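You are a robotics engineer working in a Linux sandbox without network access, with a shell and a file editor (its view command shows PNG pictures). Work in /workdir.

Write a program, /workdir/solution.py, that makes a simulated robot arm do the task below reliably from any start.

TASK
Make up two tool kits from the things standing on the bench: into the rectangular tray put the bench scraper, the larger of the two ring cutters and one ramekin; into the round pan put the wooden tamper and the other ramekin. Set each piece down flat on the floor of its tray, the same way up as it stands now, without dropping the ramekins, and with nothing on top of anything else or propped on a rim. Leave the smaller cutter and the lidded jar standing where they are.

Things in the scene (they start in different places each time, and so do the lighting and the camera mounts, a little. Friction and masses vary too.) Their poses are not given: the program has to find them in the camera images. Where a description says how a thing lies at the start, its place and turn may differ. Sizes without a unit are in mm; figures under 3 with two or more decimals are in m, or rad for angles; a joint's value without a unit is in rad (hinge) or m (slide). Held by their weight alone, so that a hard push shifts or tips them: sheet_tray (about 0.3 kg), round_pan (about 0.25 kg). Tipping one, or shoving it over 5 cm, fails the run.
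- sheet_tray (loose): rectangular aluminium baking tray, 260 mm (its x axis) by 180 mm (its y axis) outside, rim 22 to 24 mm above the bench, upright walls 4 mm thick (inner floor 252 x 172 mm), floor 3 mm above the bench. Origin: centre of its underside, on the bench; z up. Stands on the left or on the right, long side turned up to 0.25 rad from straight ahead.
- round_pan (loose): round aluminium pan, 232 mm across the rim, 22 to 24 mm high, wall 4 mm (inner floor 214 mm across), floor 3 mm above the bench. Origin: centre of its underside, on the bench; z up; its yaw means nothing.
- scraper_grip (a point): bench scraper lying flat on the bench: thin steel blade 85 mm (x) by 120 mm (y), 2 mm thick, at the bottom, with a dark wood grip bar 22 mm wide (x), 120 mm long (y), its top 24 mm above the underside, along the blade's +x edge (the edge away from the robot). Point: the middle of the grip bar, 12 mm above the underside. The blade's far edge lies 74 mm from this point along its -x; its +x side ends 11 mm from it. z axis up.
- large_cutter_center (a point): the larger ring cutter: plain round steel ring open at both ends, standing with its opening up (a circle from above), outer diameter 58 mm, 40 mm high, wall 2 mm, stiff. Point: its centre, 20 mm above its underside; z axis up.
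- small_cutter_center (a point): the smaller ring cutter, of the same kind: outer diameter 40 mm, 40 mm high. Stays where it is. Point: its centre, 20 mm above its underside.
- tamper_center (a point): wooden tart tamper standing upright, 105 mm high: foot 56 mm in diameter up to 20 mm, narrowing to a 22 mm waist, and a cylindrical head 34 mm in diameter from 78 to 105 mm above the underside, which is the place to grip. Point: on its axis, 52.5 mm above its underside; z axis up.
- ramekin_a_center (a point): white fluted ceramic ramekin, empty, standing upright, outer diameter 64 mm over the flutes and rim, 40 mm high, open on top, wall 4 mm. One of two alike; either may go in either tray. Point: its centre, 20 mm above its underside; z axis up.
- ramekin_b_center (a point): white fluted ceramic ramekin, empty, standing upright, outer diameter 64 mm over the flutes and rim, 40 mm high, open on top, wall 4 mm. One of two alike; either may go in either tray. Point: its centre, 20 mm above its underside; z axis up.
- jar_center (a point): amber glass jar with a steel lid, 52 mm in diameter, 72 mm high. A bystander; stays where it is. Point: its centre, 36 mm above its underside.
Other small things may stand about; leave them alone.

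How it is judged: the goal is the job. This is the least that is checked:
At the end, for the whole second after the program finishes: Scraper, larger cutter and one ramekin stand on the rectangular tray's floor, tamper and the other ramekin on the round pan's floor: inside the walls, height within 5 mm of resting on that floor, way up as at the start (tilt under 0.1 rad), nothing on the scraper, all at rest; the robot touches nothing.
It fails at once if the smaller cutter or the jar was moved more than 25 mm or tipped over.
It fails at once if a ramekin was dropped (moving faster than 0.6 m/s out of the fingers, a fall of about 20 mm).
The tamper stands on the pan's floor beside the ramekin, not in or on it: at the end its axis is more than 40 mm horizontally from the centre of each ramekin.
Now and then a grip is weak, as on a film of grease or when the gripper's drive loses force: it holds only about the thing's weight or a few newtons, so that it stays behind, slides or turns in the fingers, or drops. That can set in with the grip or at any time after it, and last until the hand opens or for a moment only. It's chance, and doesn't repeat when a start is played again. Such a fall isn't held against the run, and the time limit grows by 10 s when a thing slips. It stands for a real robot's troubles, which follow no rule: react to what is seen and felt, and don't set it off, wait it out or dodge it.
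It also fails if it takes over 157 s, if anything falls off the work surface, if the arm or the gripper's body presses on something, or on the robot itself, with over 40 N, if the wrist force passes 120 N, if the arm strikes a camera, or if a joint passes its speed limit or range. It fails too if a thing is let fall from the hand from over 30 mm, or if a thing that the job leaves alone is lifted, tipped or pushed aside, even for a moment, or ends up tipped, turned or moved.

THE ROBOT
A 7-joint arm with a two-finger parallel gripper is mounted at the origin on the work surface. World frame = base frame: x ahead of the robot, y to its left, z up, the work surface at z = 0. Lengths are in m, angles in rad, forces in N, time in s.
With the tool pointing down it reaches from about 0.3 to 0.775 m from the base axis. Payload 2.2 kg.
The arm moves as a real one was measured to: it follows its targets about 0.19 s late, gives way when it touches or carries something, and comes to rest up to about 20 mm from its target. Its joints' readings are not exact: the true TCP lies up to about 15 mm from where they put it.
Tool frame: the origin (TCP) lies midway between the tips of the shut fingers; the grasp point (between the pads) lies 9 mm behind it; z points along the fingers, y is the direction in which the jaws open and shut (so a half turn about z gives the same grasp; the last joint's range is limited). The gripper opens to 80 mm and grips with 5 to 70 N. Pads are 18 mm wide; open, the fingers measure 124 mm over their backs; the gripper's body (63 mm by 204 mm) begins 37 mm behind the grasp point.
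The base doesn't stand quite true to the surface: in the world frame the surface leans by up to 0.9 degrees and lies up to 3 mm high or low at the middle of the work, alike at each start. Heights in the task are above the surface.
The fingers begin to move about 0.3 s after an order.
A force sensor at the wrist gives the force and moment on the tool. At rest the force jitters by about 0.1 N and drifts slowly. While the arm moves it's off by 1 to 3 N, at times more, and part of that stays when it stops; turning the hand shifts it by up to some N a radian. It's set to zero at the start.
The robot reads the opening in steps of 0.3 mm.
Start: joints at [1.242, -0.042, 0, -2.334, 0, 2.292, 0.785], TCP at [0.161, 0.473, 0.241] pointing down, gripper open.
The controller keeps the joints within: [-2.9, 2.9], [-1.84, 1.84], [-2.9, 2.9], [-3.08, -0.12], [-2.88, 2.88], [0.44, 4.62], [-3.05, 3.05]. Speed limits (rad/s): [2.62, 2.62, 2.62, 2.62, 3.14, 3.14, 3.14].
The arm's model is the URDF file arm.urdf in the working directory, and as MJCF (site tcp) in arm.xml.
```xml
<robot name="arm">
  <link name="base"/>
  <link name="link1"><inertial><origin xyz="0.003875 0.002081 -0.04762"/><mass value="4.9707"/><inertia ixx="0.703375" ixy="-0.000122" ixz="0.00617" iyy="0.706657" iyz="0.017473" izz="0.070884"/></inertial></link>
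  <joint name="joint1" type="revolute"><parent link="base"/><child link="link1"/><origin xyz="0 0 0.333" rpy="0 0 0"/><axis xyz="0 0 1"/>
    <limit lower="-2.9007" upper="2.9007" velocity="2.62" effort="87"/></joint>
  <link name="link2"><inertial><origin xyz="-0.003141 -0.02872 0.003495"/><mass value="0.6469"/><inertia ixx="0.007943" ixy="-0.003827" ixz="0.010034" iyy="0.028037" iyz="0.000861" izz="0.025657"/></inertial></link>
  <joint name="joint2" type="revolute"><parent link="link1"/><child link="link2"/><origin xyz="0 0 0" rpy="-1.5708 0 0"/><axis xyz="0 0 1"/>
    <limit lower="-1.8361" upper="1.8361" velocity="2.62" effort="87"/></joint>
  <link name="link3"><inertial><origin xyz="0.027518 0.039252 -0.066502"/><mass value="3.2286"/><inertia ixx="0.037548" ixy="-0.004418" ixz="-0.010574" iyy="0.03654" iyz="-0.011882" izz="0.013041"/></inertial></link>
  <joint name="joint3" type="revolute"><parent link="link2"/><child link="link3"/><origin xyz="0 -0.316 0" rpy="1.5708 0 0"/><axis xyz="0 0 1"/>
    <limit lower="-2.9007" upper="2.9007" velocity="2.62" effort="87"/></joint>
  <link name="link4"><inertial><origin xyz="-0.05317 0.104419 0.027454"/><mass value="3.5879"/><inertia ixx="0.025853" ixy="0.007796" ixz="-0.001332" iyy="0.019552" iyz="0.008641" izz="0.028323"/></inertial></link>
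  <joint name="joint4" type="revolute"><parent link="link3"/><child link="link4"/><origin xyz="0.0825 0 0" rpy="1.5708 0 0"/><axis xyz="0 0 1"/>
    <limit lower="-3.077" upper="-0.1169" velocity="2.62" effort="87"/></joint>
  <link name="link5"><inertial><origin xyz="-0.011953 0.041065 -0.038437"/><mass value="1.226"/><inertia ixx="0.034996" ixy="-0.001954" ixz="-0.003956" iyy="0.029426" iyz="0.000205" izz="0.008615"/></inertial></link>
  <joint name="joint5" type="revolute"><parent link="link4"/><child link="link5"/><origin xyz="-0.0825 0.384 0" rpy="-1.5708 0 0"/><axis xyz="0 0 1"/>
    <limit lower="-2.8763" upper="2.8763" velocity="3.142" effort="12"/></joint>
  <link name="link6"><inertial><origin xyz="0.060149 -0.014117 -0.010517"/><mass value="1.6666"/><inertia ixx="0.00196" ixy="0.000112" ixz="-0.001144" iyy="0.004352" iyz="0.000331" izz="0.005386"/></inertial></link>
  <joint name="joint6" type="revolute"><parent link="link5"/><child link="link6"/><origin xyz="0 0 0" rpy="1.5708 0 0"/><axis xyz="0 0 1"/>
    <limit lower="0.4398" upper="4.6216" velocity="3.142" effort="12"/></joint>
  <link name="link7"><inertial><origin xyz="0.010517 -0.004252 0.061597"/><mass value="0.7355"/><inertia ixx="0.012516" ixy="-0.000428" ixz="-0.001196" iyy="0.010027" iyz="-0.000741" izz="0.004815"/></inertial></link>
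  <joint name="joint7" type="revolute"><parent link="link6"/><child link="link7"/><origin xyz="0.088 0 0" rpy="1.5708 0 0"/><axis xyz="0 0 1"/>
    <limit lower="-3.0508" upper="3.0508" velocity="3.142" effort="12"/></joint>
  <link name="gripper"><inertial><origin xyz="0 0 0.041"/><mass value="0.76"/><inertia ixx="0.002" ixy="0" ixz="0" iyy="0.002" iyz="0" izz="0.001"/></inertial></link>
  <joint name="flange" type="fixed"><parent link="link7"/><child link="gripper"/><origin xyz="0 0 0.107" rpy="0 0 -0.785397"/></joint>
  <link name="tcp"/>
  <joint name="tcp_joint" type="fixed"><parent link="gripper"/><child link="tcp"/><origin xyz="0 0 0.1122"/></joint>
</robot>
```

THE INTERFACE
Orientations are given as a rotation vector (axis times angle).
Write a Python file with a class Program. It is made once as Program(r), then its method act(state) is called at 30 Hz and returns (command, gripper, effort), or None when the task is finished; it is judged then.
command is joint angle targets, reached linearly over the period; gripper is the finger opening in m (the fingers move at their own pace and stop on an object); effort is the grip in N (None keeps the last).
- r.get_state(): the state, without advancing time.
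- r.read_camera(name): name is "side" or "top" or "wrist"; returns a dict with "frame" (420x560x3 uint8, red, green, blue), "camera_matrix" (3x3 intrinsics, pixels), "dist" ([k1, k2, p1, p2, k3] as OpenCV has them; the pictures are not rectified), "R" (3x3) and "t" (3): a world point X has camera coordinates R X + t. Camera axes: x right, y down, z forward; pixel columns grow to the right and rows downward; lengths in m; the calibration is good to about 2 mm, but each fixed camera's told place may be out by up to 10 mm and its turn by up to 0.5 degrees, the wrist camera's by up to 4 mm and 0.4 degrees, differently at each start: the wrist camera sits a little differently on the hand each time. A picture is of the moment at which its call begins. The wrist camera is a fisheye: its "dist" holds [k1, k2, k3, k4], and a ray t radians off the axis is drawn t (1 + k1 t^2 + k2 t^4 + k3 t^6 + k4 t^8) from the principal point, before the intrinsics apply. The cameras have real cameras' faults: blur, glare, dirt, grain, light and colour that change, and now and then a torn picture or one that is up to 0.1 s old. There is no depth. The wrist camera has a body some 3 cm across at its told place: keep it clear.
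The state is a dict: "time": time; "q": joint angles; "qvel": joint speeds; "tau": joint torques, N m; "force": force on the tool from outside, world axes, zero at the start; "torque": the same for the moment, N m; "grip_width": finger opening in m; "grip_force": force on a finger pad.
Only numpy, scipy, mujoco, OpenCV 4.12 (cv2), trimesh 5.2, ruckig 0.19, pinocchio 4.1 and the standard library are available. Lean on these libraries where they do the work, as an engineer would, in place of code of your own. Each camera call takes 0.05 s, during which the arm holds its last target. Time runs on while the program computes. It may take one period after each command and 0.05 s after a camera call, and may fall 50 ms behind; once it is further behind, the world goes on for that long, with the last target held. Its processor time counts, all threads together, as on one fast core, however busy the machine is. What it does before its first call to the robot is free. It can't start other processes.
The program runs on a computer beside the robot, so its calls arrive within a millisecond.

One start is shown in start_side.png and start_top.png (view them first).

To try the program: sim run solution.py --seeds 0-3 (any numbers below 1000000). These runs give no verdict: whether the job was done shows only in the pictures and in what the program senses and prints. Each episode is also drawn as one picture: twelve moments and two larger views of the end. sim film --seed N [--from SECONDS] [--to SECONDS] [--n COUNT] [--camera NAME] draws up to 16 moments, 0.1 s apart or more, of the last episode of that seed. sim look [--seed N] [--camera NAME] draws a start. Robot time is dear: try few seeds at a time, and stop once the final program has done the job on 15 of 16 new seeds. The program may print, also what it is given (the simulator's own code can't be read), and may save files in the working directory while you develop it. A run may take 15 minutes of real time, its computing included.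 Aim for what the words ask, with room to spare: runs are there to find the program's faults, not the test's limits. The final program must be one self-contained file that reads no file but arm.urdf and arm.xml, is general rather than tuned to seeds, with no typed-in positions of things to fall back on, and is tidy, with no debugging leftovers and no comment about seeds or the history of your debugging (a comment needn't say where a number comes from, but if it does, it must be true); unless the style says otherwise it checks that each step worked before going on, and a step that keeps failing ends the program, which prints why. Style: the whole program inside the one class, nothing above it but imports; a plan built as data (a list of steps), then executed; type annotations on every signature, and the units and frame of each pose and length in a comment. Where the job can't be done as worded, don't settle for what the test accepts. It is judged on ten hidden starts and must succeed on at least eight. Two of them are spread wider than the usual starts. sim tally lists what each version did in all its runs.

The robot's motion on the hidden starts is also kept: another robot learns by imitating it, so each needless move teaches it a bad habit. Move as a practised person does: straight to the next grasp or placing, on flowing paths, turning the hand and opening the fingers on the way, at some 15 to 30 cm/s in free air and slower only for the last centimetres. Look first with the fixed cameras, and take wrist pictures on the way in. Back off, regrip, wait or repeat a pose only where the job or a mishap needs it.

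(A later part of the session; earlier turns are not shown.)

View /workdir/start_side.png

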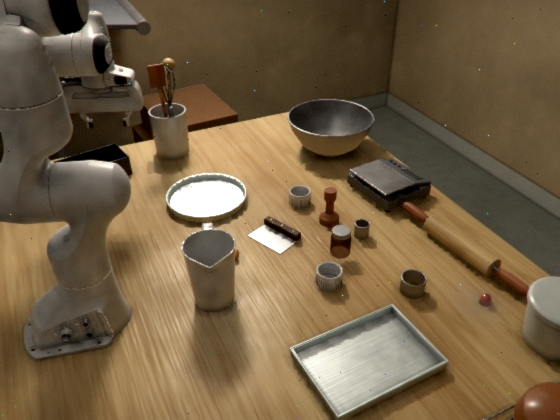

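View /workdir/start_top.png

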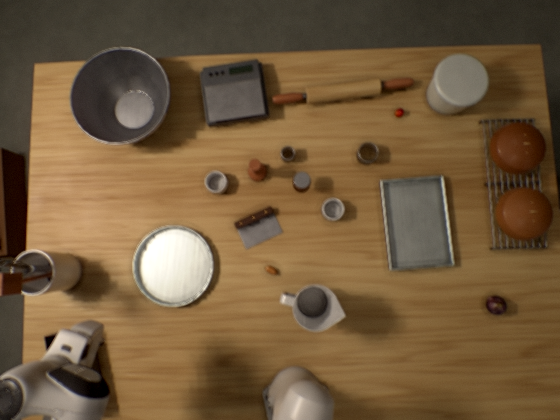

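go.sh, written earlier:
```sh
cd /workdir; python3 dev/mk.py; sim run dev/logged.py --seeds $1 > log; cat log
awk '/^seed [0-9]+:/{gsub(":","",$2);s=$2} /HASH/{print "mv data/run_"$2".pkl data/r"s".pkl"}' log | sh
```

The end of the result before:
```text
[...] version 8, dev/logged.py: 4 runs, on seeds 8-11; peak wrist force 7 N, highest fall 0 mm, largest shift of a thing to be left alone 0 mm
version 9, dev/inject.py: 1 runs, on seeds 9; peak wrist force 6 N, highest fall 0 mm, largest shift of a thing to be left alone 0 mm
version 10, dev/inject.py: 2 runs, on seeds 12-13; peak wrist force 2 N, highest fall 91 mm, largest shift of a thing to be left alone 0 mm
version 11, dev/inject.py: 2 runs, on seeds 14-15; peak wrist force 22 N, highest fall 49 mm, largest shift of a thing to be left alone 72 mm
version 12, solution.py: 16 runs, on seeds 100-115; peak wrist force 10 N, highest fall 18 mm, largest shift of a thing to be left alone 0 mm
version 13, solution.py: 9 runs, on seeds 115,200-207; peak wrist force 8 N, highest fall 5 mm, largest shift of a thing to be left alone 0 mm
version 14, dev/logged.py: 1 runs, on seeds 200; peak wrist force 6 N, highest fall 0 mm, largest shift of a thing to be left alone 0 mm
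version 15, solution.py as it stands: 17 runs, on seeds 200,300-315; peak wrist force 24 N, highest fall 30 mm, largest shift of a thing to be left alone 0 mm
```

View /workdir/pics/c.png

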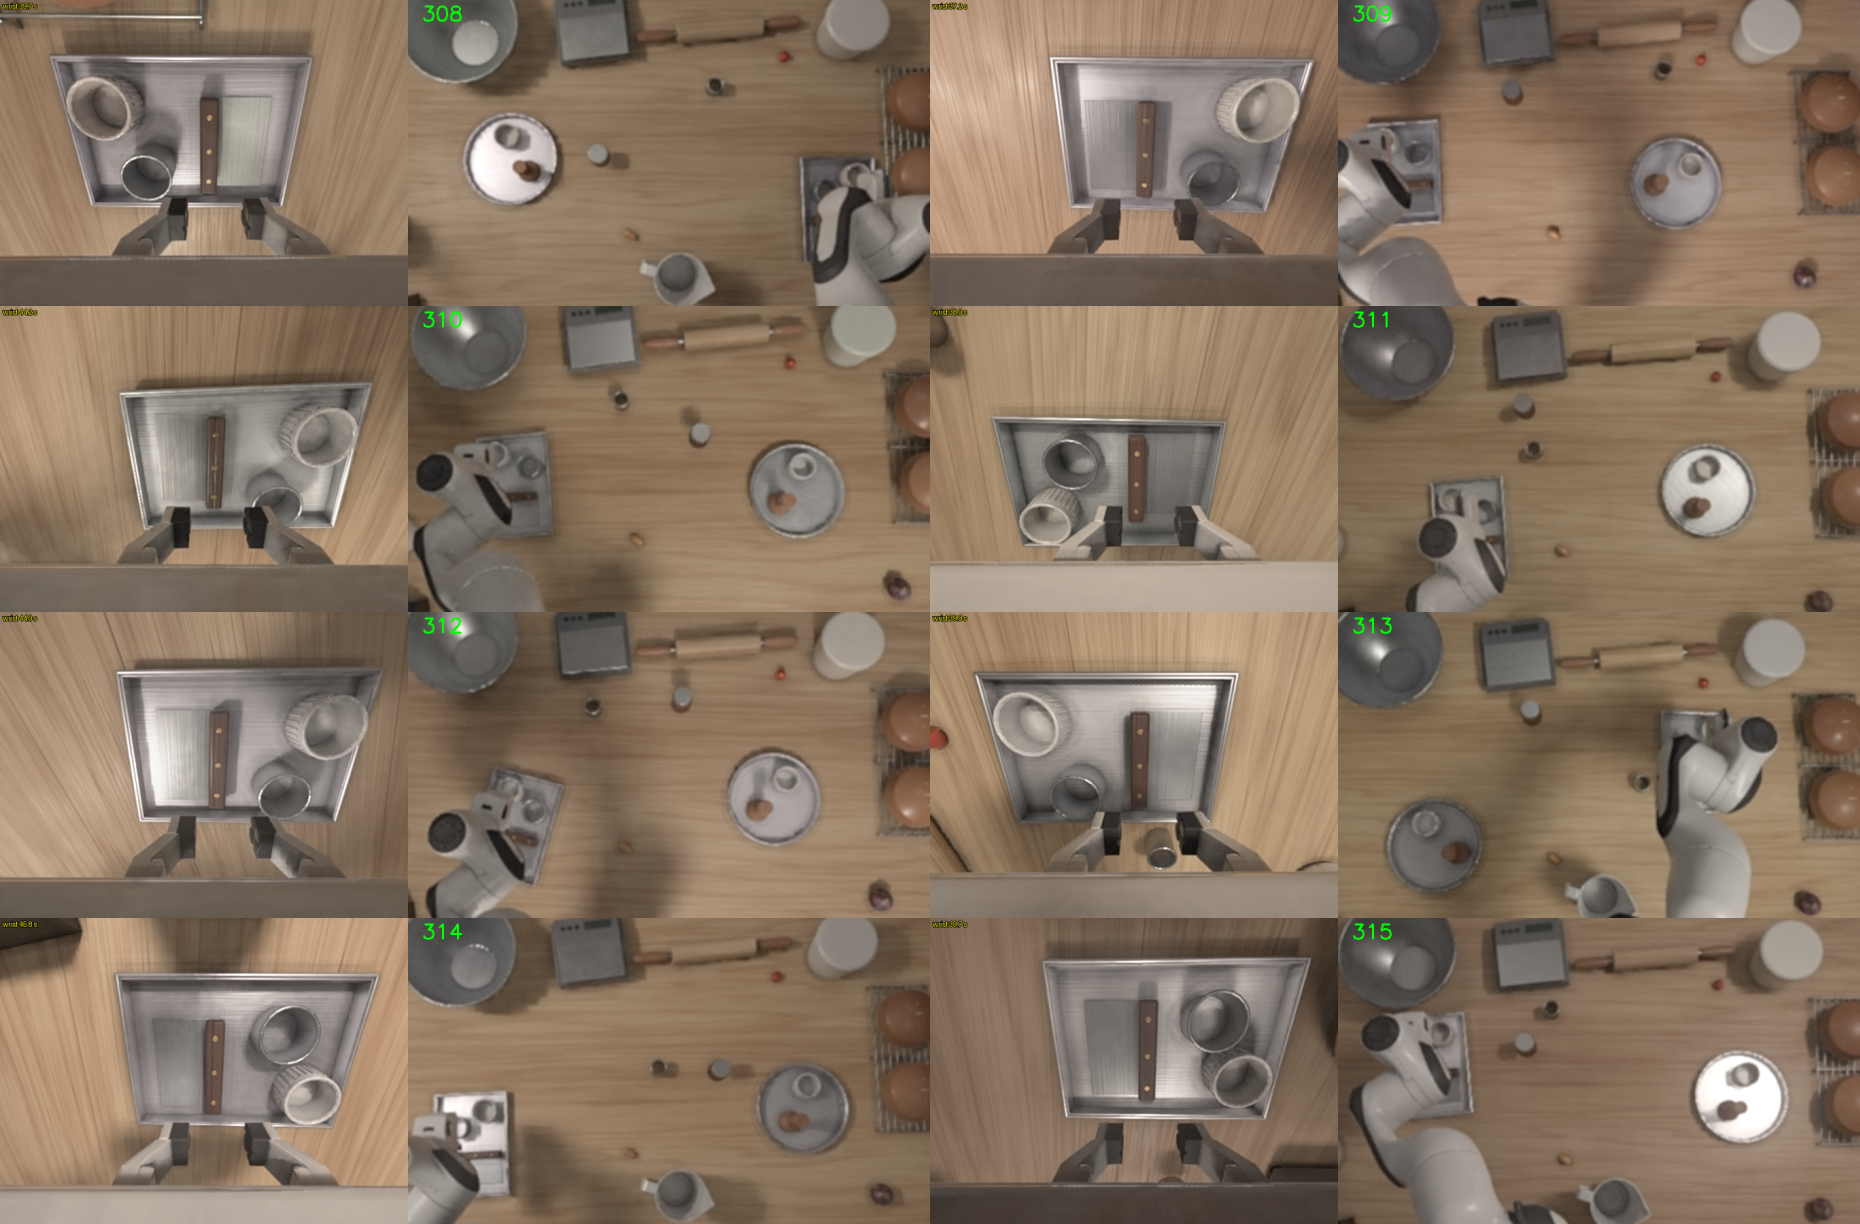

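```bash
cd /workdir; sim film --seed 315 --from 17 --to 32 --n 16 --camera wrist; sim film --seed 310 --from 31.5 --to 36.5 --n 12 --camera wrist
```

```text
picture: /workdir/pics/part_0_315.png
picture: /workdir/pics/part_1_310.png
```

View /workdir/pics/part_0_315.png

View /workdir/pics/part_1_310.png

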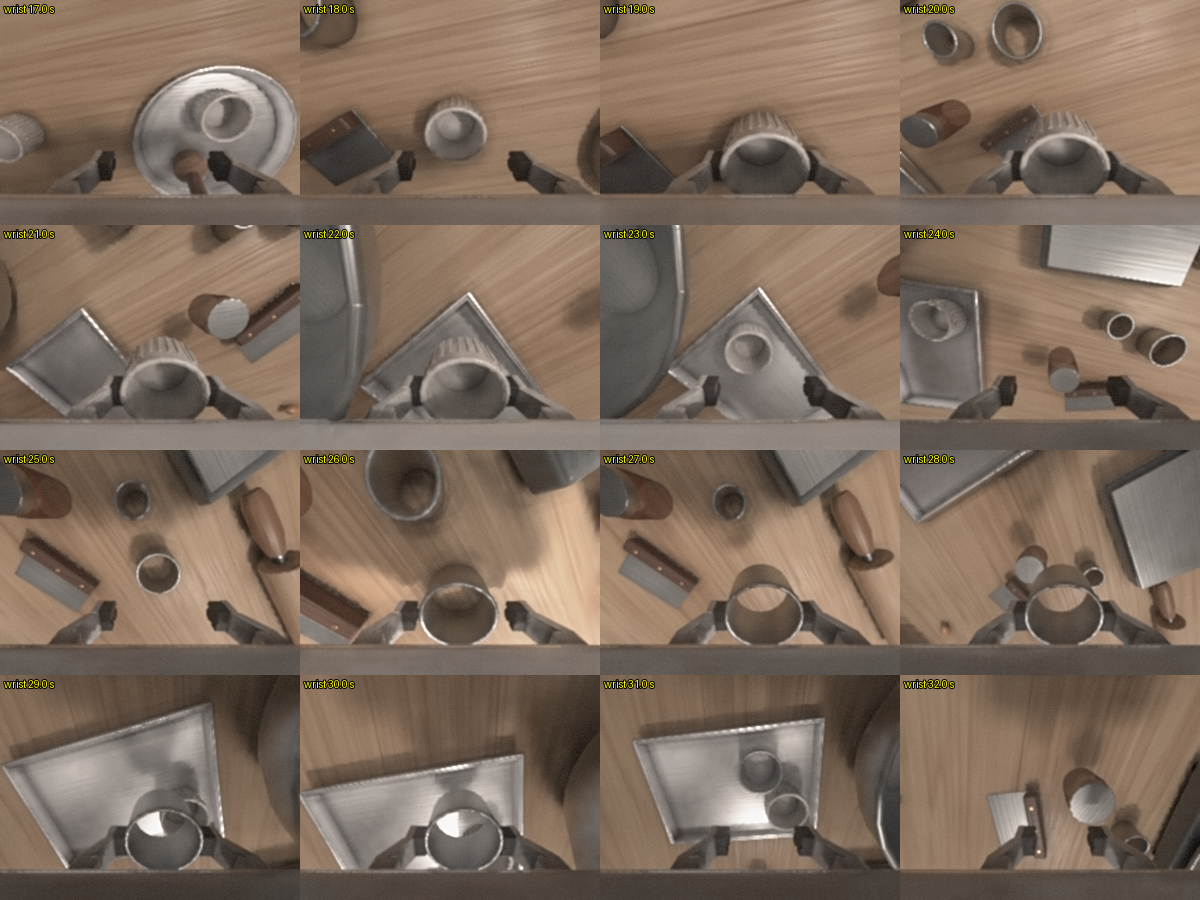

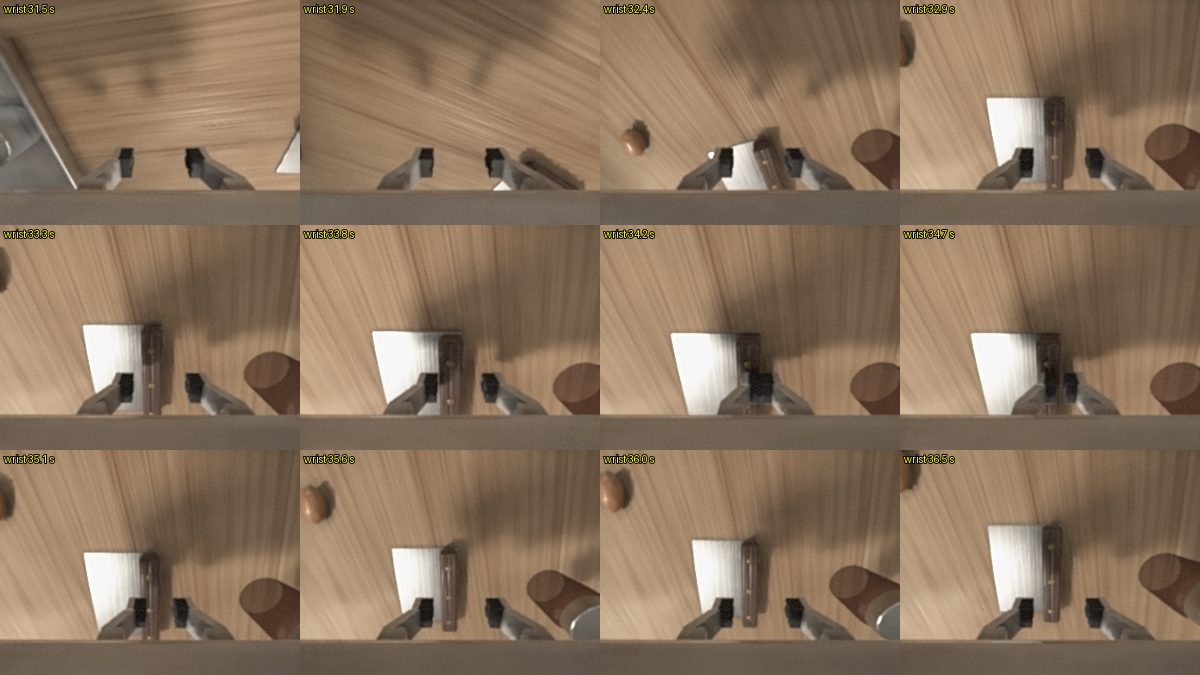

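```bash
cd /workdir && cat solution.py
```

```bash
cd /workdir && sim film --seed 315 --from 21.2 --to 22.8 --n 16 --camera side; sim tally solution.py | tail -30; ls dev data | head -80; cat dev/go.sh
```

```text
import itertools
from collections import Counter, deque
from collections.abc import Generator, Iterator
from dataclasses import dataclass
from typing import Any

import cv2
import mujoco
import numpy as np
import ruckig
from scipy.spatial.transform import Rotation


class Program:
    """Makes up two tool kits: survey the bench, build a list of steps, carry them out.

    Units are m, rad, s and N throughout, unless a comment says px.
    Frames:
      map   the world frame as the top camera shows it, with z = 0 on the bench.
      arm   the world frame as the joint readings give it; the wrist camera shares it.
      tool  origin at the TCP, z along the fingers, y across the jaws, x towards the camera.
    A thing's pose is [x, y, z, yaw] of its underside (the scraper's: under the grip's middle).
    A hand pose is [x, y, z, yaw, lean] of the TCP: yaw is the heading of tool x, and lean is
    the turn about tool y away from pointing straight down.
    """

    @dataclass(frozen=True)
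    class Kind:
        radius: float  # m, of the footprint; 0 for a thing that is not round
        height: float  # m, above the underside
        width: float = 0.0  # m, between the jaws when held
        opening: float = 0.0  # m, between the jaws on the way down to it
        grip_z: float = 0.0  # m, TCP above the underside when held

    @dataclass
    class View:
        camera: str
        projection: np.ndarray  # 3x4, from m (map frame; wrist: arm frame) to undistorted px
        eye: np.ndarray  # m, the camera's place in the same frame
        sharp: np.ndarray  # per pixel: edge direction as cos and sin of its double angle, tint
        soft: np.ndarray  # the same blurred, for coarse searches

    @dataclass
    class Step:
        action: str  # "pick", "place" or "withdraw"
        piece: str
        anchor: str  # the thing that the wrist camera steers by
        hand: np.ndarray  # hand pose at the end of the way in, map frame
        rest: np.ndarray  # the piece's pose at that moment, map frame

    @dataclass
    class Track:
        name: str  # of the thing being followed with the wrist camera
        expected: np.ndarray  # its pose before any picture, arm frame
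        pose: np.ndarray  # its pose as now believed, arm frame
        reach: float  # m, how far from `expected` it may be
        last: np.ndarray | None = None  # its pose in the last good picture, arm frame
        steady: bool = False  # the last two good pictures agree

    class Mishap(Exception):
        """A step did not work; the piece has to be looked for and tried again."""

    class Failure(Exception):
        """The job cannot go on."""

    KINDS = {
        "tray": Kind(0.0, 0.023),
        "pan": Kind(0.116, 0.023),
        "scraper": Kind(0.0, 0.024, 0.022, 0.044, 0.009),
        "ramekin": Kind(0.032, 0.040, 0.062, 0.080, 0.022),
        "large cutter": Kind(0.029, 0.040, 0.058, 0.078, 0.022),
        "small cutter": Kind(0.020, 0.040),
        "tamper": Kind(0.028, 0.105, 0.034, 0.064, 0.083),
        "jar": Kind(0.026, 0.072),
    }
    ROUND_THINGS = ("ramekin 1", "ramekin 2", "tamper", "jar", "large cutter", "small cutter")
    # Footprints as (least x, greatest x, half of y), m, in the thing's own frame.
    BOXES = {"tray": (-0.130, 0.130, 0.090), "scraper": (-0.074, 0.011, 0.060)}
    FLOOR = 0.003  # m, floor of the tray and the pan above the bench
    WALL = {"tray": 0.004, "pan": 0.009}  # m, from the outline in to the floor's edge
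    WALL_GAP = 0.018  # m, left between a piece and the wall
    REACH = (0.34, 0.755)  # m, comfortable distances of the TCP from the base axis
    HEADROOM = 0.025  # m, kept over and beside things passed on the way
    RELEASE = 0.012  # m, by which the jaws open to let go
    CAMERA = np.array([0.071, -0.008, -0.092])  # m, the wrist camera's place, tool frame

    PERIOD = 1 / 30  # s
    SPEED = 0.27  # m/s, across the bench
    RISE = 0.20  # m/s, up and down in free air
    CREEP = 0.03  # m/s, while feeling for the floor
    GRIP = 35.0  # N
    LOOSE_GRIP = 5.0  # N
    TOUCH = 3.0  # N, rise in upward force that means contact
    SURE = 0.35  # least score of an outline's fit in a wrist picture
    TRIES = 5  # for the survey and for each piece

    # The arm answers late, like springs and dampers at its joints and at its flange.
    DELAY = 0.11  # s
    JOINT_SPRING = np.diag([40.0, 30, 50, 25, 35, 25, 10])  # N m/rad
    JOINT_DAMPER = np.diag([4.0, 6, 5, 5, 3, 2, 1])  # N m s/rad
    FLANGE_SPRING = np.diag([400.0, 400, 400, 15, 15, 15])  # N/m, N m/rad
    FLANGE_DAMPER = np.diag([37.0, 37, 37, 2, 2, 2])  # N s/m, N m s/rad
    FRICTION = np.array([0.75, 1.15, 0.0, 0.9, 0.0, 0.8, 0.45])  # N m
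    SAG = 3.5  # N, weight at the flange that the arm does not make up for by itself
    JOINT_LOW = np.array([-2.8, -1.75, -2.8, -3.0, -2.8, 0.55, -2.95])  # rad
    JOINT_HIGH = np.array([2.8, 1.75, 2.8, -0.5, 2.8, 4.5, 2.95])  # rad

    def __init__(self, r: Any) -> None:
        cv2.setNumThreads(1)
        self.robot = r
        self.model = mujoco.MjModel.from_xml_path("arm.xml")
        self.data = mujoco.MjData(self.model)
        self.outlines = {
            (kind, camera): self.outline(kind, camera)
            for kind in self.KINDS
            for camera in ("top", "side", "wrist")
        }
        self.undistortion: dict[str, tuple[np.ndarray, np.ndarray]] = {}

        self.poses: dict[str, np.ndarray] = {}  # of the things, map frame
        self.clutter = np.zeros((0, 4))  # columns (x, y, radius, top), m, map frame
        self.side_shift = np.zeros(4)  # a pose as the side camera has it minus the map's
        self.offset = np.zeros(3)  # m, arm frame minus map frame where last measured
        self.offsets: dict[str, np.ndarray] = {}  # the same, as measured at each tray
        self.jobs: dict[str, str] = {}  # piece still to be moved -> the tray it goes into
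        self.slots: dict[str, np.ndarray] = {}  # where each of them is to stand, map frame
        self.held: str | None = None

        self.state = r.get_state()
        self.clock = self.state["time"]  # s, the time that the reference stands at
        self.joints = self.state["q"].copy()  # rad, the reference as joint angles
        self.history = deque([(self.clock, self.joints)], maxlen=12)
        self.trim = np.zeros(7)  # rad, integral of the tracking error
        self.reference = self.hand_pose()  # hand pose that the arm follows, arm frame
        self.target = self.reference.copy()  # hand pose that the reference heads for, arm frame
        self.rise = self.RISE  # m/s, present limit on vertical speed
        self.arrival = 0.0  # m/s, vertical speed to have on reaching the target
        self.opening = 0.08  # m, ordered
        self.effort = self.GRIP  # N, ordered
        self.generator = ruckig.Ruckig(5)
        self.motion = ruckig.InputParameter(5)
        self.motion.max_acceleration = [0.6, 0.6, 0.8, 3.0, 2.0]  # m/s^2, rad/s^2
        self.motion.max_jerk = [3.0, 3.0, 5.0, 15.0, 10.0]  # m/s^3, rad/s^3
        self.script = self.run()

    def act(self, state: dict[str, Any]) -> tuple[np.ndarray, float, float] | None:
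        self.state = state
        try:
            next(self.script)
        except StopIteration:
            return None
        except self.Failure as reason:
            print(f"Stopped: {reason}.")
            return None
        return self.servo(), self.opening, self.effort

    # ---------------------------------------------------------------- the job

    def run(self) -> Iterator[None]:
        """Surveys, plans and executes; each yield lets one control period pass."""
        for tries_left in reversed(range(self.TRIES)):
            try:
                self.survey()
                break
            except self.Failure:
                if not tries_left:
                    raise
            yield
        nearer, farther = sorted(
            ("ramekin 1", "ramekin 2"),
            key=lambda name: self.apart(self.poses[name], self.poses["pan"]),
        )
        self.jobs = {"tamper": "pan", nearer: "pan"}
        self.jobs |= {farther: "tray", "large cutter": "tray", "scraper": "tray"}
        actions = {"pick": self.pick, "place": self.place, "withdraw": self.withdraw}
        mishaps: Counter[str] = Counter()
        plan = self.make_plan()
        yield
        while plan:
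            step = plan.pop(0)
            try:
                yield from actions[step.action](step)
            except self.Mishap as reason:
                print(f"{self.clock:.1f} s, {step.action} {step.piece}: {reason}.")
                mishaps[step.piece] += 1
                if mishaps[step.piece] >= self.TRIES:
                    raise self.Failure(f"the {step.piece} failed {self.TRIES} times") from reason
                yield from self.recover(step.piece)
                plan = self.make_plan()
                yield
        print(f"Both kits are made up after {self.clock:.1f} s.")

    def pick(self, step: Step) -> Iterator[None]:
        """Goes to the piece, grips it and checks the grip by its width."""
        kind = self.kind(step.piece)
        goal = yield from self.approach(step, kind.opening)
        self.target = goal
        rest_force = self.state["force"][2]
        while self.reference[2] > goal[2] + 0.006:
            if self.state["force"][2] > rest_force + 3 * self.TOUCH:
                self.halt()
                raise self.Mishap("the fingers met something on the way down")
            yield
        self.opening, self.effort = 0.0, self.GRIP
        deadline = self.clock + 2.0
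        widths = deque([kind.opening], maxlen=3)  # m, the last few readings
        while np.ptp(widths) > 0.0005 or widths[-1] > kind.width + 0.005:
            if self.clock > deadline:
                break
            yield
            widths.append(self.state["grip_width"])
        if abs(widths[-1] - kind.width) > 0.005:
            yield from self.let_go()
            raise self.Mishap(f"the jaws stopped at {widths[-1] * 1000:.0f} mm")
        self.held = step.piece

    def place(self, step: Step) -> Iterator[None]:
        """Carries the piece to its slot, sets it down and checks it while rising away."""
        goal = yield from self.approach(step, 0.0)
        yield from self.set_down(goal)
        touched = self.reference[2]  # m, arm frame
        felt_floor = abs(touched - goal[2]) < 0.01 and self.effort == self.GRIP
        if felt_floor:
            self.offset[2] += touched - goal[2]
        self.offsets[step.anchor] = self.offset.copy()
        yield from self.let_go()
        self.poses[step.piece] = step.rest
        self.target[2] += 0.06
        while self.reference[2] < touched + 0.03:
            yield
        # Glare can hide a pale piece in a pale tray; the height of the touch then has to tell.
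        stowed = felt_floor
        for _ in range(2):
            view = self.look("wrist")
            seen, score = self.locate(view, step.piece, self.in_arm(step.rest), 0.012, 0.0)
            if score > self.SURE:
                self.poses[step.piece] = self.in_map(seen)
                stowed = self.is_stowed(step.piece)
                if stowed:
                    break
            yield
        if not stowed:
            raise self.Mishap(f"it does not stand on the floor of the {step.anchor}")
        self.strike_off(step.piece)

    def withdraw(self, step: Step) -> Iterator[None]:
        """Lifts the hand clear of everything."""
        self.target[2] = step.hand[2] + self.offset[2]
        yield from self.settle()

    def approach(self, step: Step, opening: float) -> Generator[None, None, np.ndarray]:
        """Rises, crosses and sinks in one curve, steering by wrist pictures of the anchor.

        The jaws go to `opening` (m) on the way.
        Returns the corrected hand pose (arm frame) once the hand is lined up above it.
        """
        mapped, known = self.poses[step.anchor], step.anchor in self.offsets
        self.offset = self.offsets.get(step.anchor, self.offset).copy()
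        expected = self.in_arm(mapped)
        track = self.Track(step.anchor, expected, expected, 0.012 if known else 0.033)
        goal = self.carried_along(step.hand, mapped, track.pose)
        to_go, grazing = self.grazing_heights(goal, opening)
        leave_at = grazing[to_go > to_go[-1] - 0.08].max() + 0.006  # m, arm frame
        profile = self.arch(to_go, grazing)
        crossing, locked, hovered, next_look = False, known, 0.0, 0.0
        deadline = self.clock + 6.0 + to_go[-1] / self.SPEED
        while self.clock < deadline and hovered < 2.0:
            self.check_hold()
            left = self.apart(self.reference, goal)
            crossing = crossing or self.reference[2] > leave_at
            in_view = left < 0.09 if self.held else self.in_view(step.anchor, track.pose)
            if crossing and in_view and self.clock >= next_look:
                next_look = self.clock + 0.17
                self.sight(track)
                locked = known or (track.steady and left < 0.03)
                goal = self.carried_along(step.hand, mapped, track.pose)
                left = self.apart(self.reference, goal)

            if crossing:
                self.target, self.opening = goal.copy(), opening
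            self.target[2] = np.interp(left, to_go, profile) + max(track.pose[2] - expected[2], 0.0)
            if not crossing:
                self.target[2] = max(self.target[2], leave_at + 0.01)

            hand = self.hand_pose()
            turned = np.abs(hand - goal)[3:].max() < 0.1
            if left < 0.006 and self.apart(hand, goal) < 0.004 + 2 * left and turned:
                hovered += self.PERIOD
                # A tray leaves room enough for the best guess, and the result is checked.
                if locked or (self.held and hovered > 0.7):
                    self.offset = track.pose[:3] - mapped[:3]
                    return goal
            yield
        if self.held:
            raise self.Failure(f"could not bring the {self.held} over the {step.anchor}")
        raise self.Mishap("could not line the hand up with it")

    def sight(self, track: Track) -> None:
        """Improves a track with one wrist picture."""
        guess, reach = (track.pose, 0.012) if track.steady else (track.expected, track.reach)
        # Part of a tray's rim does not tell its height, so the bench's height stands for it.
        depth, sure = (0.0, 0.45) if track.name in self.WALL else (0.012, self.SURE)
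        fix, score = self.locate(self.look("wrist"), track.name, guess, reach, depth)
        if score < sure:
            return
        if track.last is not None:
            track.steady = (np.abs(fix - track.last) < [0.004, 0.004, 0.005, 0.05]).all()
            fixes = [track.last, fix] if track.steady else [track.pose, track.last, fix]
        else:
            fixes = [track.pose, fix]
        track.pose, track.last = np.median(fixes, axis=0), fix
< truncated lines 312-749 >
...ce's.
            other = self.poses[name]
            scale = (eye[2] - kind.height) / (eye[2] - self.kind(name).height)
            options = options[self.apart(options, other) > 0.03]
            options = options[self.apart(options, eye + scale * (other[:3] - eye)) > 0.02]
        scores = self.match(wrist, piece, self.in_arm(options), soft=True)
        found = []
        for _ in range(6):
            rough = options[scores.argmax()]
            scores[self.apart(options, rough) < 0.01] = -np.inf
            seen, from_wrist = self.locate(wrist, piece, self.in_arm(rough), 0.006, 0.0)
            pose = self.in_map(seen)
            from_side = self.fit(side, piece, pose + self.side_shift, 0.008)[1]
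            in_a_tray = any(self.distance(name, self.poses[name], pose) < 0 for name in self.WALL)
            sure = 0.4 if in_a_tray else 0.5
            near = self.apart(pose, self.poses[piece]) < 0.03
            if from_wrist > sure and (from_side > sure or near):
                found.append((from_wrist + from_side, pose))
        return max(found, key=lambda option: option[0])[1] if found else None

    def outline(self, name: str, camera: str) -> tuple[np.ndarray, np.ndarray]:
        """What a camera sees of a kind of thing, m, in the thing's frame (a round thing's x axis
        points at the camera): edges as (point, tangent) and patches as (point, tint weight)."""
        arc, line, box = self.arc, self.line, self.box
        radius, height = self.KINDS[name].radius, self.KINDS[name].height
        side, wrist = camera == "side", camera == "wrist"

        def flanks(r: float, low: float, high: float) -> list[np.ndarray]:
            return [line((0, y, low), (0, y, high), 4) for y in (-r, r)]

        wall = flanks(radius, 0.0, min(height, 0.06)) + [arc(radius, 0.0, 8, 1.3)] if side else []
        if name == "ramekin":
            edges = [arc(0.032, height, 36), arc(0.028, height)] if wrist else [arc(0.032, height)]
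            edges += wall
            patches = [(arc(0.026, height, 12), 0.7), (arc(0.01, height, 4), 0.3)]
            patches += [] if side else [(arc(0.04, height, 12), -0.3)]
            if wrist:
                patches = [(arc(0.030, height, 16), 0.4), (arc(0.034, height, 16), -0.4)]
        elif name.endswith("cutter"):
            blur = 0.0 if wrist else 0.001
            edges = [arc(radius + blur, height), arc(radius - 0.002 - blur, height, 20), *wall]
            patches = [(arc(radius - 0.001, height, 16), 0.8), (arc(radius / 3, height, 4), -0.3)]
            patches += [(arc(radius + 0.008, height, 12), -0.3)]
            if wrist:
                patches = [(arc(radius - 0.001, height, 16), 0.4)]
                patches += [(arc(radius + 0.002, height, 16), -0.4)]
        elif name == "jar":
            edges = [arc(0.024, height), *wall]
            patches = [(arc(0.016, height, 8), 0.5 if side else 1.0)]
            patches += [(arc(radius, 0.03, 6, 0.8) if side else arc(0.032, height, 12), -0.5)]
        elif name == "tamper":
            edges = [arc(0.017, height, 32 if wrist else 12), arc(radius, 0.0, 12, 1.3)]
            if side:
                edges += flanks(0.017, 0.078, height) + flanks(0.011, 0.04, 0.07)
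                edges += flanks(radius, 0.0, 0.02)
            else:
                edges += [arc(radius, 0.02, 12, 2.0)]
            patches = []  # from afar its tint is too near the bench's to go by
            if wrist:
                edges += flanks(0.017, 0.078, height)
                patches = [(arc(0.015, height, 16), -0.3), (arc(0.019, height, 16), 0.3)]
        elif name == "scraper":
            edges = [box(-0.011, 0.011, 0.06, height, 0.012)]
            edges += [line((-0.074, -0.06, 0.002), (-0.074, 0.06, 0.002))]
            edges += [line((-0.074, y, 0.002), (-0.015, y, 0.002), 5) for y in (-0.06, 0.06)]
            patches = [(line((0, -0.055, height), (0, 0.055, height)), -0.4)]
            patches += [(box(-0.066, -0.03, 0.05, 0.002, 0.03), 0.6)]
            if wrist:
                patches = [(box(-0.072, -0.02, 0.058, 0.002, 0.03), 0.3)]
                patches += [(box(-0.076, 0.0, 0.062, 0.002, 0.03), -0.3)]
                patches += [(box(-0.009, 0.009, 0.058, height, 0.02), -0.3)]
        else:

            def rim(out: float, step: float) -> np.ndarray:
                if name == "pan":
                    return arc(radius + out, height, int(2 * np.pi * radius / step))
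                return box(-0.13 - out, 0.13 + out, 0.09 + out, height, step)

            edges = [rim(0.0, 0.018)]
            patches = [(rim(-0.008, 0.04), 0.5), (rim(0.01, 0.04), -0.5)]
            if wrist:
                floor = rim(-self.WALL[name], 0.035) - [0, 0, height - self.FLOOR, 0, 0, 0]
                edges += [rim(-0.004, 0.035), floor]
                patches = [(rim(-0.002, 0.025), 0.8), (rim(0.002, 0.025), -0.8)]
        weighted = [np.c_[p[:, :3], np.full(len(p), weight / len(p))] for p, weight in patches]
        return np.float32(np.vstack(edges)), np.float32(np.vstack([np.zeros((0, 4)), *weighted]))

    # ---------------------------------------------------------------- moving

    def servo(self) -> np.ndarray:
        """Advances the reference towards the target; returns joint targets (rad) that track it."""
        now = self.robot.get_state()
        dt = min(max(now["time"] - self.clock, self.PERIOD), 3 * self.PERIOD)
        self.clock = now["time"]
        path = self.trajectory()
        self.reference, velocity, acceleration = np.round(path.at_time(dt), 12)
        self.motion.current_velocity, self.motion.current_acceleration = velocity, acceleration

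        joints = self.solve(self.reference, self.joints)
        coming = self.solve(np.array(path.at_time(dt + self.PERIOD)[0]), joints)
        before, after = (joints - self.joints) / dt, (coming - joints) / self.PERIOD
        lead = self.lead((before + after) / 2, (after - before) * 2 / (dt + self.PERIOD))
        self.joints = joints
        self.history.append((self.clock, joints))
        times, past = map(np.array, zip(*self.history))
        error = [np.interp(self.clock - self.DELAY, times, q) for q in past.T] - now["q"]
        self.trim = np.clip(self.trim + 1.5 * self.PERIOD * error, -0.04, 0.04)
        return np.clip(joints + lead + 0.5 * error + self.trim, self.JOINT_LOW, self.JOINT_HIGH)

    def trajectory(self) -> ruckig.Trajectory:
        """The quickest smooth way from the reference to the target; height goes its own pace."""
        motion, path = self.motion, ruckig.Trajectory(5)
        way = np.abs(self.target[:2] - self.reference[:2]) + 0.003
        across = self.SPEED * np.maximum(way / np.linalg.norm(way), 0.2)
        motion.max_velocity = [*across, self.rise, 1.3, 0.8]
        motion.current_position, motion.target_position = self.reference, self.target
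        motion.target_velocity = [0.0, 0.0, self.arrival, 0.0, 0.0]
        together, alone = ruckig.Synchronization.Phase, ruckig.Synchronization.No
        try:
            motion.per_dof_synchronization = [together, together, alone, together, together]
            self.generator.calculate(motion, path)
        except ruckig.RuckigError:  # axes that are all but still cannot always be synchronised
            motion.per_dof_synchronization = [alone] * 5
            self.generator.calculate(motion, path)
        return path

    def lead(self, speeds: np.ndarray, accelerations: np.ndarray) -> np.ndarray:
        """How far (rad) the targets must run ahead for the springs to drive the given joint
        speeds (rad/s) and accelerations (rad/s^2) in the posture last solved for."""
        jacobian, torque = np.zeros((6, 7)), np.zeros(7)
        flange = self.model.body("gripper").id
        mujoco.mj_jacBody(self.model, self.data, jacobian[:3], jacobian[3:], flange)
        mujoco.mj_forward(self.model, self.data)
        mujoco.mj_mulM(self.model, self.data, torque, accelerations)
        torque += (self.JOINT_DAMPER + jacobian.T @ self.FLANGE_DAMPER @ jacobian) @ speeds
        torque += self.FRICTION * np.tanh(speeds / 0.02) + self.SAG * jacobian[2]
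        stiffness = self.JOINT_SPRING + jacobian.T @ self.FLANGE_SPRING @ jacobian
        return np.linalg.solve(stiffness, torque)

    def halt(self) -> None:
        """Stops the descent at the height that the hand has reached."""
        self.reference[2] = self.hand_pose()[2]
        self.target, self.rise, self.arrival = self.reference.copy(), self.RISE, 0.0
        self.motion.current_velocity = self.motion.current_acceleration = [0.0] * 5
        self.joints = self.solve(self.reference, self.joints)
        self.history = deque([(self.clock, self.joints)], maxlen=12)

    def brake(self) -> None:
        """Aims for the pose at which the present motion comes to a gentle stop."""
        self.target = self.reference + 0.3 * np.array(self.motion.current_velocity)
        self.rise, self.arrival = self.RISE, 0.0

    def settle(self) -> Iterator[None]:
        """Waits for the hand to arrive at the target."""
        deadline = self.clock + 6.0
        while self.clock < deadline:
            yield
            if np.abs([self.hand_pose(), self.reference] - self.target)[:, :3].max() < 0.004:
                return

    def forward(self, joints: np.ndarray) -> tuple[np.ndarray, np.ndarray]:
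        """The TCP's place (m) and rotation matrix, arm frame, for joint angles (rad)."""
        self.data.qpos[:] = joints
        mujoco.mj_kinematics(self.model, self.data)
        return self.data.site("tcp").xpos.copy(), self.data.site("tcp").xmat.reshape(3, 3).copy()

    def hand_pose(self) -> np.ndarray:
        """The hand pose as read, arm frame."""
        place, axes = self.forward(self.state["q"])
        bearing = np.arctan2(place[1], place[0])
        twist = self.wrapped(np.arctan2(axes[0, 1], -axes[1, 1]) - bearing)
        return np.r_[place, bearing + twist, np.arctan2(axes[2, 0], -axes[2, 2])]

    def solve(self, hand: np.ndarray, joints: np.ndarray) -> np.ndarray:
        """Joint angles (rad) near `joints` for a hand pose (arm frame), with joint 3 kept still."""
        wanted, jacobian = self.orientation(hand), np.zeros((6, 7))
        for _ in range(3):
            place, axes = self.forward(joints)
            mujoco.mj_comPos(self.model, self.data)
            mujoco.mj_jacSite(self.model, self.data, jacobian[:3], jacobian[3:], 0)
            jacobian[:, 2] = 0.0
            error = np.r_[hand[:3] - place, cv2.Rodrigues(wanted @ axes.T)[0].ravel()]
            change = jacobian.T @ np.linalg.solve(jacobian @ jacobian.T + 3e-4 * np.eye(6), error)
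            joints = np.clip(joints + change, self.JOINT_LOW, self.JOINT_HIGH)
        return joints

    # ---------------------------------------------------------------- geometry

    @staticmethod
    def kind_name(name: str) -> str:
        return name.rstrip(" 12")

    def kind(self, name: str) -> Kind:
        return self.KINDS[self.kind_name(name)]

    def in_arm(self, pose: np.ndarray) -> np.ndarray:
        """A thing's pose taken from the map frame to the arm frame."""
        return pose + np.r_[self.offset, 0.0]

    def in_map(self, pose: np.ndarray) -> np.ndarray:
        """A thing's pose taken from the arm frame to the map frame."""
        return pose - np.r_[self.offset, 0.0]

    def carried_along(self, hand: np.ndarray, before: np.ndarray, after: np.ndarray) -> np.ndarray:
        """The hand pose that is to the thing's pose `after` as `hand` is to `before`."""
        turn = after[3] - before[3]
        xy = after[:2] + self.turned(hand[:2] - before[:2], turn)
        return np.r_[xy, hand[2] + after[2] - before[2], hand[3] + turn, hand[4]]

    def footprint(self, name: str, poses: np.ndarray) -> np.ndarray:
        """Points (x, y), m, round a thing's footprint at one or more poses, in their frame."""
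        radius = self.kind(name).radius
        local = self.arc(radius, 0.0, 36) if radius else self.box(*self.BOXES[name], 0.0, 0.02)
        return poses[..., None, :2] + self.turned(local[:, :2], poses[..., None, 3])

    def distance(self, name: str, pose: np.ndarray, points: np.ndarray) -> np.ndarray:
        """How far (m) points lie outside a thing's footprint, both in one frame; inside: < 0."""
        if self.kind(name).radius:
            return self.apart(points, pose) - self.kind(name).radius
        back, front, half = self.BOXES[name]
        x, y = np.moveaxis(self.turned(points[..., :2] - pose[:2], -pose[3]), -1, 0)
        return np.maximum.reduce([back - x, x - front, np.abs(y) - half])

    @staticmethod
    def orientation(hands: np.ndarray) -> np.ndarray:
        """Tool-to-world rotation matrices of one or more hand poses."""
        turn = Rotation.from_euler("ZY", hands[..., 3:] * [1, -1])
        return turn.as_matrix() * [1, -1, -1]

    @staticmethod
    def apart(a: np.ndarray, b: np.ndarray) -> np.ndarray:
        """Horizontal distance (m) between poses or points of one frame."""
        return np.hypot(a[..., 0] - b[..., 0], a[..., 1] - b[..., 1])

    @staticmethod
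    def turned(xy: np.ndarray, angle: float | np.ndarray) -> np.ndarray:
        """Points (m) turned about the origin by `angle` rad."""
        x, y, cos, sin = xy[..., 0], xy[..., 1], np.cos(angle), np.sin(angle)
        return np.stack([cos * x - sin * y, sin * x + cos * y], axis=-1)

    @staticmethod
    def wrapped(angle: float | np.ndarray) -> float | np.ndarray:
        return (angle + np.pi) % (2 * np.pi) - np.pi

    @staticmethod
    def grid(*axes: np.ndarray | list[float]) -> np.ndarray:
        """Every combination of the values, one to a row."""
        return np.stack(np.meshgrid(*axes, indexing="ij"), axis=-1).reshape(-1, len(axes))

    @staticmethod
    def arc(radius: float, z: float, count: int = 24, half: float = np.pi) -> np.ndarray:
        """Rows (point, tangent), m, on a level arc reaching `half` rad to each side of +x."""
        angle = ((np.arange(count) + 0.5) / count * 2 - 1) * half
        cos, sin = np.cos(angle), np.sin(angle)
        return np.c_[radius * cos, radius * sin, np.full(count, z), -sin, cos, np.zeros(count)]

    @staticmethod
    def line(start: tuple[float, ...], end: tuple[float, ...], count: int = 8) -> np.ndarray:
        """Rows (point, tangent), m, along a straight line."""
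        span = np.subtract(end, start)
        points = start + (np.arange(count)[:, None] + 0.5) / count * span
        return np.c_[points, np.tile(span / np.linalg.norm(span), (count, 1))]

    def box(self, back: float, front: float, half: float, z: float, step: float) -> np.ndarray:
        """Rows (point, tangent), m, about `step` apart round a level rectangle."""
        corners = [(back, -half, z), (front, -half, z), (front, half, z), (back, half, z)]
        return np.vstack([
            self.line(a, b, int(np.ceil(np.linalg.norm(np.subtract(a, b)) / step)))
            for a, b in zip(corners, corners[1:] + corners[:1])
        ])
```

```text
picture: /workdir/pics/part_2_315.png
versions 1-3: 18 runs
version 4, dev/logged.py: 1 runs, on seeds 0; peak wrist force 14 N, highest fall 0 mm, largest shift of a thing to be left alone 0 mm
version 5, dev/logged.py: 2 runs, on seeds 0-1; peak wrist force 6 N, highest fall 0 mm, largest shift of a thing to be left alone 0 mm
version 6, dev/logged.py: 4 runs, on seeds 1-4; peak wrist force 20 N, highest fall 0 mm, largest shift of a thing to be left alone 0 mm
version 7, dev/logged.py: 4 runs, on seeds 4-7; peak wrist force 8 N, highest fall 0 mm, largest shift of a thing to be left alone 0 mm
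version 8, dev/logged.py: 4 runs, on seeds 8-11; peak wrist force 7 N, highest fall 0 mm, largest shift of a thing to be left alone 0 mm
version 9, dev/inject.py: 1 runs, on seeds 9; peak wrist force 6 N, highest fall 0 mm, largest shift of a thing to be left alone 0 mm
version 10, dev/inject.py: 2 runs, on seeds 12-13; peak wrist force 2 N, highest fall 91 mm, largest shift of a thing to be left alone 0 mm
version 11, dev/inject.py: 2 runs, on seeds 14-15; peak wrist force 22 N, highest fall 49 mm, largest shift of a thing to be left alone 72 mm
version 12, solution.py: 16 runs, on seeds 100-115; peak wrist force 10 N, highest fall 18 mm, largest shift of a thing to be left alone 0 mm
version 13, solution.py: 9 runs, on seeds 115,200-207; peak wrist force 8 N, highest fall 5 mm, largest shift of a thing to be left alone 0 mm
version 14, dev/logged.py: 1 runs, on seeds 200; peak wrist force 6 N, highest fall 0 mm, largest shift of a thing to be left alone 0 mm
version 15, solution.py as it stands: 17 runs, on seeds 200,300-315; peak wrist force 24 N, highest fall 30 mm, largest shift of a thing to be left alone 0 mm
data:
exp.pkl
poses.pkl
r0.pkl
r1.pkl
r10.pkl
r11.pkl
r12.pkl
r13.pkl
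r14.pkl
r15.pkl
r2.pkl
r200.pkl
r3.pkl
r4.pkl
r5.pkl
r6.pkl
r7.pkl
r8.pkl
r9.pkl
s0.pkl
s1.pkl
s10.pkl
s11.pkl
s115.pkl
s12.pkl
s13.pkl
s14.pkl
s15.pkl
s2.pkl
s3.pkl
s4.pkl
s5.pkl
s6.pkl
s7.pkl
s8.pkl
s9.pkl

dev:
an.py
arm.py
cap.py
dips.py
ed.py
ends.py
exp.py
go.sh
idn.py
idn2.py
idn3.py
inj.sh
inject.py
logged.py
mk.py
mont.py
off.py
pics
refit.py
rk.py
syn.py
t1.py
t2.py
t3.py
t4.py
t5.py
t6.py
t7.py
u.py
v1.py
v2.py
v3.py
v4.py
v5.py
v_prev.py
vis.py
cd /workdir; python3 dev/mk.py; sim run dev/logged.py --seeds $1 > log; cat log
awk '/^seed [0-9]+:/{gsub(":","",$2);s=$2} /HASH/{print "mv data/run_"$2".pkl data/r"s".pkl"}' log | sh
```

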